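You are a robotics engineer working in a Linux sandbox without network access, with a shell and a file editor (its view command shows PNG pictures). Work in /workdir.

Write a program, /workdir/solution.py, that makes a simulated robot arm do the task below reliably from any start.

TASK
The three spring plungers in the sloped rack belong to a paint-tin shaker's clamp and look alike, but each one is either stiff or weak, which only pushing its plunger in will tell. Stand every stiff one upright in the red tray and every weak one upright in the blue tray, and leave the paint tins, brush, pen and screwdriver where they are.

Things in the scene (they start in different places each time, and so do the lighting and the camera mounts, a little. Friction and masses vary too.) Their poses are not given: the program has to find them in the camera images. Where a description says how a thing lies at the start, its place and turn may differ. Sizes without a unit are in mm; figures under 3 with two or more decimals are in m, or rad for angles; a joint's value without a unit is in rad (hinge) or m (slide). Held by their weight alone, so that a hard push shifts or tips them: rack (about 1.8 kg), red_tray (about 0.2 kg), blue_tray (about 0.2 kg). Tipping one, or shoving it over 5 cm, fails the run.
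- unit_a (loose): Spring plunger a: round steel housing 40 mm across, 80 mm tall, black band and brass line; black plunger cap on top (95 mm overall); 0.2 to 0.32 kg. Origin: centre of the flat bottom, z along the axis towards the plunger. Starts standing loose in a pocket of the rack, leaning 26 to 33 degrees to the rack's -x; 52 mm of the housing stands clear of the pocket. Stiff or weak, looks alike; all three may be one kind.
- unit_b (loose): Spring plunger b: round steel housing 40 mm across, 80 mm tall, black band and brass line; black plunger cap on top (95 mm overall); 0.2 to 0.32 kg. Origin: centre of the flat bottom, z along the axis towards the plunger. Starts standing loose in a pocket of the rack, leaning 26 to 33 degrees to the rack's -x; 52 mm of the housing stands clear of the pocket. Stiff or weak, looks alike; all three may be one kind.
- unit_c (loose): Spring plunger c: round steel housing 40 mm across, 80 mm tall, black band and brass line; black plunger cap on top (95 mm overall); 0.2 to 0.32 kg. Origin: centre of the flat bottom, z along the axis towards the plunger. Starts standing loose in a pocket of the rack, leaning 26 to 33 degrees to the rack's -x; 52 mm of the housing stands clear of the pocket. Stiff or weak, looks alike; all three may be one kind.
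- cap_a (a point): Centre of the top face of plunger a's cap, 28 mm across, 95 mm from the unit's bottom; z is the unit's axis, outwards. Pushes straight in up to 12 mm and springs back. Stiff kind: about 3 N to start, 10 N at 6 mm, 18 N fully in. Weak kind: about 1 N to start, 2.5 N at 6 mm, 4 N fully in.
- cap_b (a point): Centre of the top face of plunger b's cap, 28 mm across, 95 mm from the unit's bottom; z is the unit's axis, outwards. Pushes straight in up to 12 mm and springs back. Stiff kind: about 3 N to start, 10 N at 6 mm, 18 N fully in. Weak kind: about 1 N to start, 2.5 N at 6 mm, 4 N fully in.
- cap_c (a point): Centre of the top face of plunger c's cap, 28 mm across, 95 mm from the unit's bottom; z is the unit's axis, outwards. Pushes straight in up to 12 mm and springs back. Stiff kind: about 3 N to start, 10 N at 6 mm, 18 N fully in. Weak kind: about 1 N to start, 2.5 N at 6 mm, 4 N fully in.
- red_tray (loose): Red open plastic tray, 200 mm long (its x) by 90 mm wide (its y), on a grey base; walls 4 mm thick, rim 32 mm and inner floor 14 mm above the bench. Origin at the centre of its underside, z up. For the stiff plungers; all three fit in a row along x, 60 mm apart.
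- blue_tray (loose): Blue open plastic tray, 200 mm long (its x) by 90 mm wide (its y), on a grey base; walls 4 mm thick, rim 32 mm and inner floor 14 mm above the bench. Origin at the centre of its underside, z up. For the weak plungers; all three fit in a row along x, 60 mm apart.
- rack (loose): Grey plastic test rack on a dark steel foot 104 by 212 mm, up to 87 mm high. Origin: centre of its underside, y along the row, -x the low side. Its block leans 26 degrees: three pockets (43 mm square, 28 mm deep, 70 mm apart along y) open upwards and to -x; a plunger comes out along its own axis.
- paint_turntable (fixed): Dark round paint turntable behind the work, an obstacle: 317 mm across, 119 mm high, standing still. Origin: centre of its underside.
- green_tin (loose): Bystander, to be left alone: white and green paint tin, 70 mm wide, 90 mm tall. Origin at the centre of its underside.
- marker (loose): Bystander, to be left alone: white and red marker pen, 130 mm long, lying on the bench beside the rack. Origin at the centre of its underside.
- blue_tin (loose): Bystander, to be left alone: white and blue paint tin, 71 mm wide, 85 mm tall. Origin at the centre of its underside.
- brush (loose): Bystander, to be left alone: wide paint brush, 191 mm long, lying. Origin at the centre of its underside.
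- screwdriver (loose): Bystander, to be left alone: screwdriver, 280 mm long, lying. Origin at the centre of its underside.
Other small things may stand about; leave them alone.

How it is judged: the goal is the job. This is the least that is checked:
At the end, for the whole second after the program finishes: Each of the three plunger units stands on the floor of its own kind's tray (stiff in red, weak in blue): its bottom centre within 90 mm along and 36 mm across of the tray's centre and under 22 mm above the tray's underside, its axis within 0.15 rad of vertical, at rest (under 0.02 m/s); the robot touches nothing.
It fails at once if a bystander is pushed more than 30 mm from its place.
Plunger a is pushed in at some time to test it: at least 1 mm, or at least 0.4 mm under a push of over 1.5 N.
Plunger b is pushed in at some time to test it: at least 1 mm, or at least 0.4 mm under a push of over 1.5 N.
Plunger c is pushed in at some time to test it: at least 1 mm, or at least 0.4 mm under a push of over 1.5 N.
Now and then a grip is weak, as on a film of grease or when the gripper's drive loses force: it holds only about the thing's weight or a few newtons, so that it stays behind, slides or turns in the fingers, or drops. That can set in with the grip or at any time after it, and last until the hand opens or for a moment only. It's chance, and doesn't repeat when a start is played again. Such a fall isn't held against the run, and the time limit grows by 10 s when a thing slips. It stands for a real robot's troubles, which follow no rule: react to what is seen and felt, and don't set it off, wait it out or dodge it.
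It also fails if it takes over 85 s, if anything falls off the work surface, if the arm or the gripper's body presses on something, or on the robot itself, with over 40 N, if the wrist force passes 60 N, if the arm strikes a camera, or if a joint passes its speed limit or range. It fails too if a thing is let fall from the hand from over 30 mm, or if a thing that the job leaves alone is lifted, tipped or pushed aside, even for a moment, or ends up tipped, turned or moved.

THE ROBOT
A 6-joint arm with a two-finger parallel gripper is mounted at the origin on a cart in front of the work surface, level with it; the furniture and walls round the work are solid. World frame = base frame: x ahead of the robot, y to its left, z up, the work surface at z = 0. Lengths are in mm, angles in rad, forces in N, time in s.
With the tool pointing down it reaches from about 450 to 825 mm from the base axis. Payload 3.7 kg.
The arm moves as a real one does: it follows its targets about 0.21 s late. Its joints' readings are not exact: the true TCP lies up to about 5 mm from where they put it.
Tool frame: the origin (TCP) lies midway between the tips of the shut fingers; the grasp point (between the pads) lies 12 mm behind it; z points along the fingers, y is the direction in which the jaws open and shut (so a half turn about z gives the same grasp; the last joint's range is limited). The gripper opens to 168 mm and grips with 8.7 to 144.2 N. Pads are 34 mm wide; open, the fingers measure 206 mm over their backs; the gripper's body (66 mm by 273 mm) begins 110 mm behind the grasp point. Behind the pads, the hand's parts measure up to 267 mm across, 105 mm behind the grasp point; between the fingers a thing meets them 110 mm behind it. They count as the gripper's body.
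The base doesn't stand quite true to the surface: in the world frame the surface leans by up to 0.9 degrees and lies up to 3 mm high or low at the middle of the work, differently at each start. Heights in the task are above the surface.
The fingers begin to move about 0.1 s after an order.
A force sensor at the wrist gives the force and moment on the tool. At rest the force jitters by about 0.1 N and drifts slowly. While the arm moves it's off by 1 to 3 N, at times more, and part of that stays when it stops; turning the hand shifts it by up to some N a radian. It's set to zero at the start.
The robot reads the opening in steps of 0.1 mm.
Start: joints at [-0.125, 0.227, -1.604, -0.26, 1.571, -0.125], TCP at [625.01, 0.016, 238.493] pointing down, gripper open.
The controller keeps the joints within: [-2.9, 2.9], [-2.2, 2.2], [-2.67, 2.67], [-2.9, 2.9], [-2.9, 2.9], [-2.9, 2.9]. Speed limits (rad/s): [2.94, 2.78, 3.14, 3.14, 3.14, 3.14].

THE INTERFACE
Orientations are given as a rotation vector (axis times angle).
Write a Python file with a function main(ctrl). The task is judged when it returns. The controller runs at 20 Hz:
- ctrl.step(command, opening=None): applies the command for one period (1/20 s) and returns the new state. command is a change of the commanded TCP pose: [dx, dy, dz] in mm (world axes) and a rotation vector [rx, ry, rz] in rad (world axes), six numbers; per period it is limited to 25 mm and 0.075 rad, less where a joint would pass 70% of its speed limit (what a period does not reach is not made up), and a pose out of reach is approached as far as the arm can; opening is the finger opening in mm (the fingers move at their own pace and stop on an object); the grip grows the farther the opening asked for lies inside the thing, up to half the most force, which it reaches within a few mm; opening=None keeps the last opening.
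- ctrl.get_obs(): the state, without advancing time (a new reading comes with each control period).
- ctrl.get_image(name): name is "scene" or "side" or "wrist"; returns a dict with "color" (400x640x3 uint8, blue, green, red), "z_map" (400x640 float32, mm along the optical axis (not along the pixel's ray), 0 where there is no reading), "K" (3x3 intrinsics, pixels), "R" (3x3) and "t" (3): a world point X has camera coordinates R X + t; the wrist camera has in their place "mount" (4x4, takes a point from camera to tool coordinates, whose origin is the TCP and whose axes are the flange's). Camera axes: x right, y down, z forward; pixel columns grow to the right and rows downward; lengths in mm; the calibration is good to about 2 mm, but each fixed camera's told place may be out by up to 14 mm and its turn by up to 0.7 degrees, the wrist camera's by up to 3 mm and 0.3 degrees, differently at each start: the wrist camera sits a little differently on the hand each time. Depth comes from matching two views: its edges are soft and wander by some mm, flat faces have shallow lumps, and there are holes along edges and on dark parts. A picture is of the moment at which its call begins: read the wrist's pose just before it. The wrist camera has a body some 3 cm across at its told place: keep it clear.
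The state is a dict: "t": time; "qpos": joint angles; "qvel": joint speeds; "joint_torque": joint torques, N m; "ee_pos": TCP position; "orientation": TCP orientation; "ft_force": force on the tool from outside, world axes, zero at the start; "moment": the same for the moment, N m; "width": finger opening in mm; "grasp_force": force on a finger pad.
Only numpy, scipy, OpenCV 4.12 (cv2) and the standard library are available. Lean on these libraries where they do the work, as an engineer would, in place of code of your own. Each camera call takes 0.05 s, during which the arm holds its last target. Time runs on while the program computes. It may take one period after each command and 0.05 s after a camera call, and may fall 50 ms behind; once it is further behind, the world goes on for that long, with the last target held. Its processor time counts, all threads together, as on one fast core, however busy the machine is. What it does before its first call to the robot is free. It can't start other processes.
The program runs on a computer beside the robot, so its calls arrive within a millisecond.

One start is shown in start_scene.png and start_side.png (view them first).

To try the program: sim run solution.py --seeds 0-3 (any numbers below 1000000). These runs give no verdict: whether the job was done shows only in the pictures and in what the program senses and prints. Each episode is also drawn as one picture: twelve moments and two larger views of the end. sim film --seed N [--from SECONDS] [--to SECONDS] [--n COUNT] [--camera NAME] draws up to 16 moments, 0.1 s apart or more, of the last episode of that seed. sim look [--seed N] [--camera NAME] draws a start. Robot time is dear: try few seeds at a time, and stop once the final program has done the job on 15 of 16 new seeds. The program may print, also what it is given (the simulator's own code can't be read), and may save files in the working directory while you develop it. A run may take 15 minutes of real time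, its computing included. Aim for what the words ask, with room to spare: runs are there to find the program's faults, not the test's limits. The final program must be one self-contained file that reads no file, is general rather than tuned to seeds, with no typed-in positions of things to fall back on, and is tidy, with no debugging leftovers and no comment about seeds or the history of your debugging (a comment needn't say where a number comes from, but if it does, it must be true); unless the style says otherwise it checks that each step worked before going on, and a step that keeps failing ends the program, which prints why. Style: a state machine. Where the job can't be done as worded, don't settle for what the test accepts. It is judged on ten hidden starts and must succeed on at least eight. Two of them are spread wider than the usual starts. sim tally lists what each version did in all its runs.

View /workdir/start_scene.png

View /workdir/start_side.png

```bash
cd /workdir; ls -la; sim --help; sim run --help; sim look --help; sim film --help; nproc; python3 -c "import numpy,scipy,cv2;print(numpy.__version__,scipy.__version__,cv2.__version__)"
```

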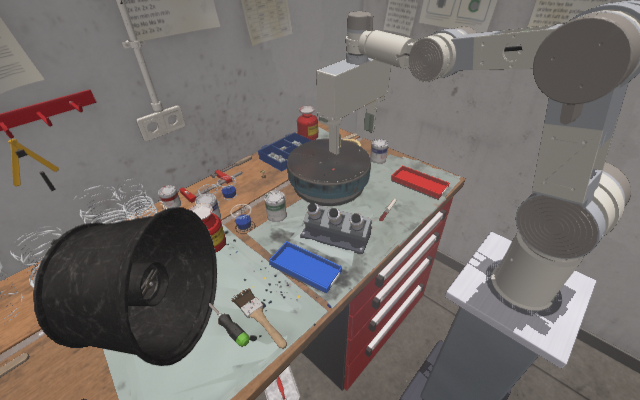

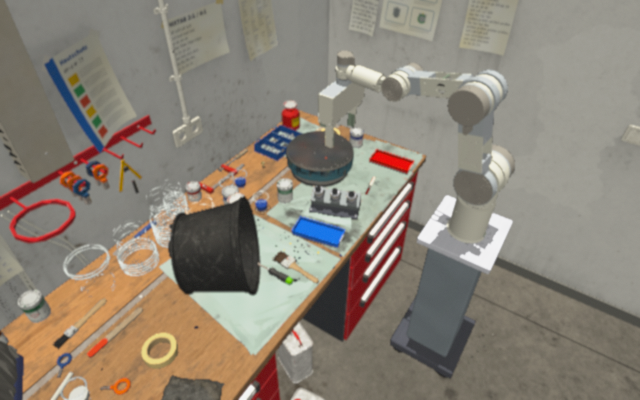

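```text
total 692
drwxr-xr-x  3 agent agent   4096 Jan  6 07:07 .
drwxr-xr-x 23 root  root    4096 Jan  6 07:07 ..
drwxr-xr-x  2 agent agent   4096 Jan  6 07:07 pics
-rw-r--r--  1 agent agent 344723 Jan  1  1970 start_scene.png
-rw-r--r--  1 agent agent 345239 Jan  1  1970 start_side.png
usage: sim [-h] {run,look,film,tally} ...

positional arguments:
  {run,look,film,tally}

options:
  -h, --help            show this help message and exit
usage: sim run [-h] [--seeds SEEDS] [--film] program

positional arguments:
  program

options:
  -h, --help     show this help message and exit
  --seeds SEEDS
  --film
usage: sim look [-h] [--seed SEED] [--camera CAMERA]

options:
  -h, --help       show this help message and exit
  --seed SEED
  --camera CAMERA
usage: sim film [-h] [--seed SEED] [--from START] [--to STOP] [--n N]
                [--camera CAMERA]

options:
  -h, --help       show this help message and exit
  --seed SEED
  --from START
  --to STOP
  --n N
  --camera CAMERA
4
2.3.5 1.16.1 4.12.0
```

```bash
cd /workdir; mkdir -p dev; cat > dev/grab.py <<'E'
import pickle,time,numpy as np,os,glob
def main(ctrl):
    o=ctrl.get_obs(); print(o)
    d={'obs':o}
    for n in ('scene','side','wrist'):
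        d[n]=ctrl.get_image(n)
        print(n,{k:v for k,v in d[n].items() if k not in('color','z_map')})
    k=len(glob.glob('/workdir/dev/g_*.pkl'))
    pickle.dump(d,open(f'/workdir/dev/g_{k}.pkl','wb'))
E
sim run dev/grab.py --seeds 0; ls dev pics; for s in 1 2 3; do sim look --seed $s; done; sim look --seed 0 --camera wrist
```

```text
seed 0: ran (1.45 s)
  peaks (forces smoothed over 0.04 s; joint_speed as a share of its limit): {'wrist_N': 0.05, 'joint_speed': 0.0}
  printed:
    {'t': 0.0, 'qpos': array([-0.12509734,  0.22662177, -1.60495323, -0.25952999,  1.57080798,
           -0.1251065 ]), 'qvel': array([ 0.00160321, -0.00111496, -0.00316682, -0.00179269, -0.00312148,
           -0.00023535]), 'joint_torque': array([-3.82398436e-01, -4.99399307e+01,  3.35798104e+01, -8.77822519e+00,
           -4.06298737e-02,  4.35227142e-03]), 'ee_pos': array([6.24565502e+02, 7.63895418e-02, 2.37960945e+02]), 'orientation': array([-3.14142468e+00, -1.43763657e-05,  1.94371658e-03]), 'ft_force': array([0., 0., 0.]), 'moment': array([-4.58963862e-05, -6.45776816e-04,  3.90637112e-04]), 'grasp_force': 0.0, 'width': 168.046}
    scene {'K': array([[332.3168348 ,   0.        , 319.60353366],
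           [  0.        , 332.3168348 , 202.68898117],
           [  0.        ,   0.        ,   1.        ]]), 'R': array([[-0.74025698, -0.67177702, -0.02711544],
           [-0.41431635,  0.48757132, -0.76851557],
           [ 0.52949181, -0.55766464, -0.63925627]]), 't': array([552.6564695 , 228.93234651, 942.90034664])}
    side {'K': array([[446.25010285,   0.        , 318.48971308],
           [  0.        , 446.25010285, 187.31519543],
           [  0.        ,   0.        ,   1.        ]]), 'R': array([[-0.84546715, -0.53387329, -0.01282976],
           [-0.33381153,  0.54708727, -0.76763623],
           [ 0.41683948, -0.6447285 , -0.64075737]]), 't': array([ 603.18209079,  161.27738051, 1849.06378848])}
    wrist {'K': array([[320.35490055,   0.        , 317.91683636],
           [  0.        , 320.35490055, 199.7131179 ],
           [  0.        ,   0.        ,   1.        ]]), 'mount': array([[ 3.77305867e-04, -9.64793995e-01, -2.63006473e-01,
             8.92257201e+01],
           [ 9.99999884e-01,  2.85149119e-04,  3.88567108e-04,
             3.01545847e-01],
           [-2.99891148e-04, -2.63006589e-01,  9.64793991e-01,
            -2.19862090e+02],
           [ 0.00000000e+00,  0.00000000e+00,  0.00000000e+00,
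             1.00000000e+00]])}
1 run
dev:
g_0.pkl
grab.py

pics:
picture: /workdir/pics/look_1.png
picture: /workdir/pics/look_2.png
picture: /workdir/pics/look_3.png
picture: /workdir/pics/look_4.png
```

```bash
cd /workdir; cat > dev/show.py <<'E'
import pickle,sys,cv2,numpy as np
d=pickle.load(open(sys.argv[1],'rb'))
rows=[]
for n in ('scene','wrist'):
    z=d[n]['z_map']; lo,hi=np.percentile(z[z>0],[1,90])
    c=cv2.applyColorMap(np.clip((z-lo)/(hi-lo)*255,0,255).astype('u1'),cv2.COLORMAP_TURBO); c[z==0]=0
    rows.append(np.hstack([d[n]['color'],c]))
cv2.imwrite('dev/v.png',np.vstack(rows))
im=[cv2.imread(f'pics/look_{i}.png') for i in (1,2,3,4)]
print([i.shape for i in im])
cv2.imwrite('dev/l.png',np.vstack([np.hstack(im[:2]),np.hstack(im[2:])]))
E
python3 dev/show.py dev/g_0.pkl
```

View /workdir/dev/v.png

View /workdir/dev/l.png

```text
[(400, 640, 3), (400, 640, 3), (400, 640, 3), (400, 640, 3)]
```

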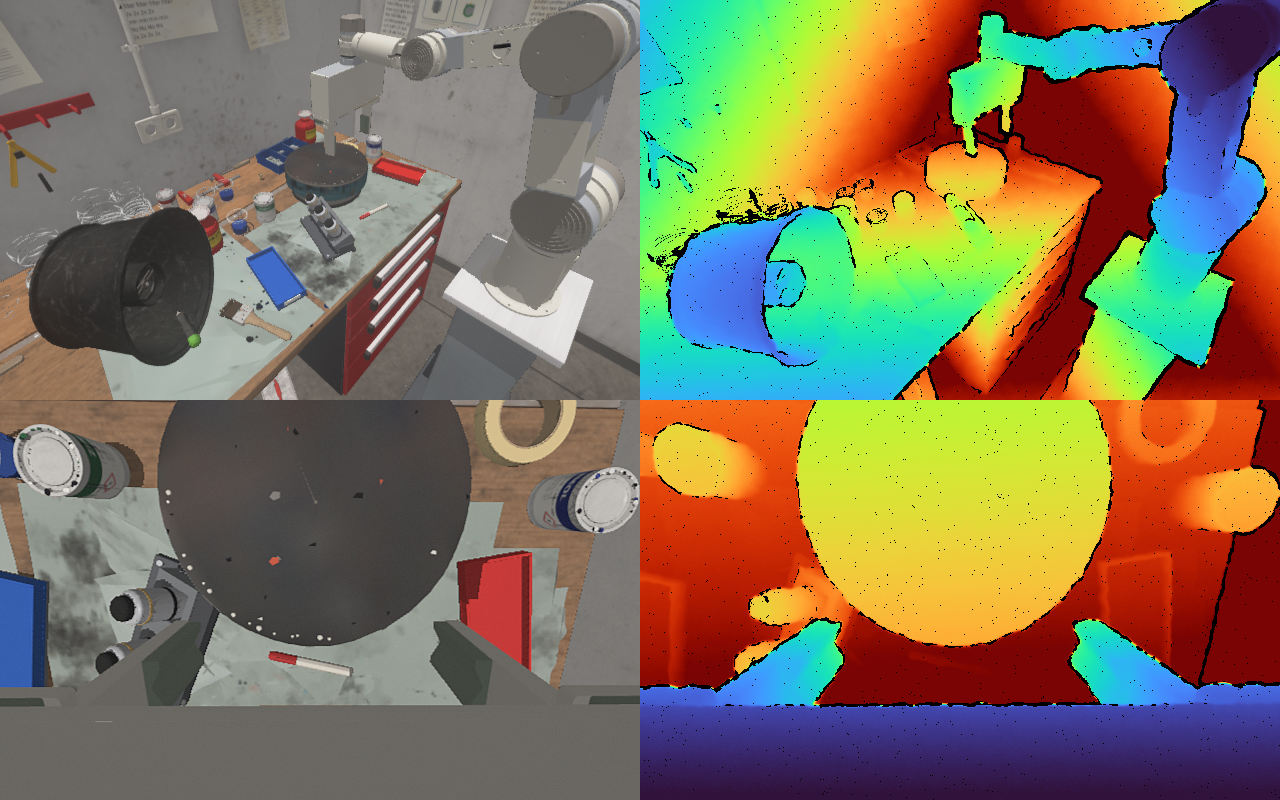

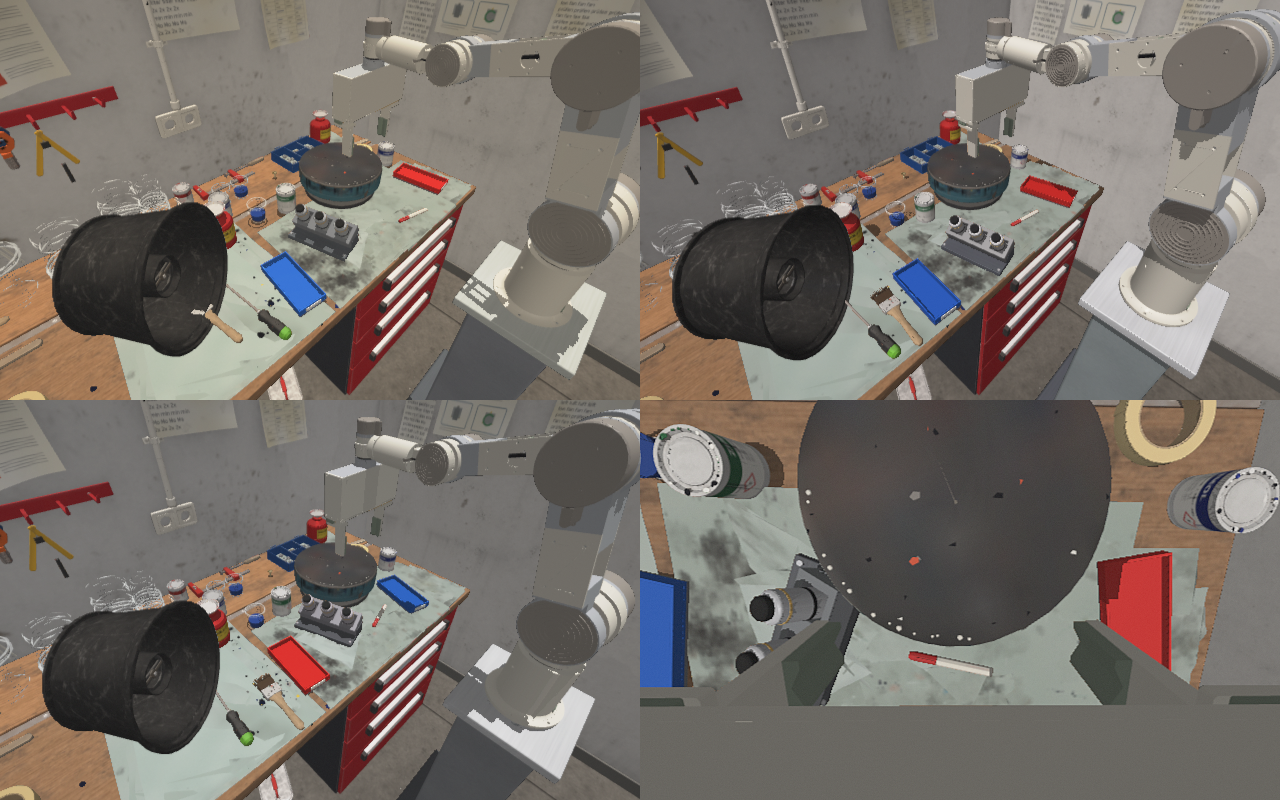

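```bash
cd /workdir; for s in $(seq 4 19); do sim look --seed $s >/dev/null; done; python3 - <<'E'
import cv2,numpy as np,pickle
im=[cv2.resize(cv2.imread(f'pics/look_{i}.png')[110:350,170:490],None,fx=1.4,fy=1.4) for i in range(5,21)]
cv2.imwrite('dev/l.png',np.vstack([np.hstack(im[i:i+4]) for i in range(0,16,4)]))
d=pickle.load(open('dev/g_0.pkl','rb'))
from scipy.spatial.transform import Rotation as Ro
out=[]
for n in ('scene','wrist'):
    c=d[n];z=c['z_map'];v,u=np.nonzero(z>0);K=c['K']
    P=np.c_[(u-K[0,2])/K[0,0],(v-K[1,2])/K[1,1],np.ones(len(u))]*z[v,u,None]
    if n=='wrist':
        T=P@c['mount'][:3,:3].T+c['mount'][:3,3]; W=Ro.from_rotvec(d['obs']['orientation']).apply(T)+d['obs']['ee_pos']
    else: W=(P-c['t'])@c['R']; print(-c['t']@c['R'])
    I=np.zeros((800,1300,3),'u1')
    o=np.argsort(W[:,2])
    for i in o:
        if -30<W[i,2]<(400 if n=='scene' else 200): cv2.circle(I,(int(750-W[i,1]),int(1050-W[i,0])),2,c['color'][v[i],u[i]].tolist(),-1)
    for x in range(300,1100,100): cv2.line(I,(0,1050-x),(1300,1050-x),(0,255,255)); cv2.putText(I,str(x),(0,1050-x),0,.5,(0,255,255))
    for y in range(-500,800,100): cv2.line(I,(750-y,0),(750-y,800),(0,255,255)); cv2.putText(I,str(y),(750-y,790),0,.5,(0,255,255))
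    out.append(I)
cv2.imwrite('dev/v.png',np.vstack(out))
E
```

View /workdir/dev/l.png

View /workdir/dev/v.png

```text
[  4.70021006 785.46324935 793.67855471]
```

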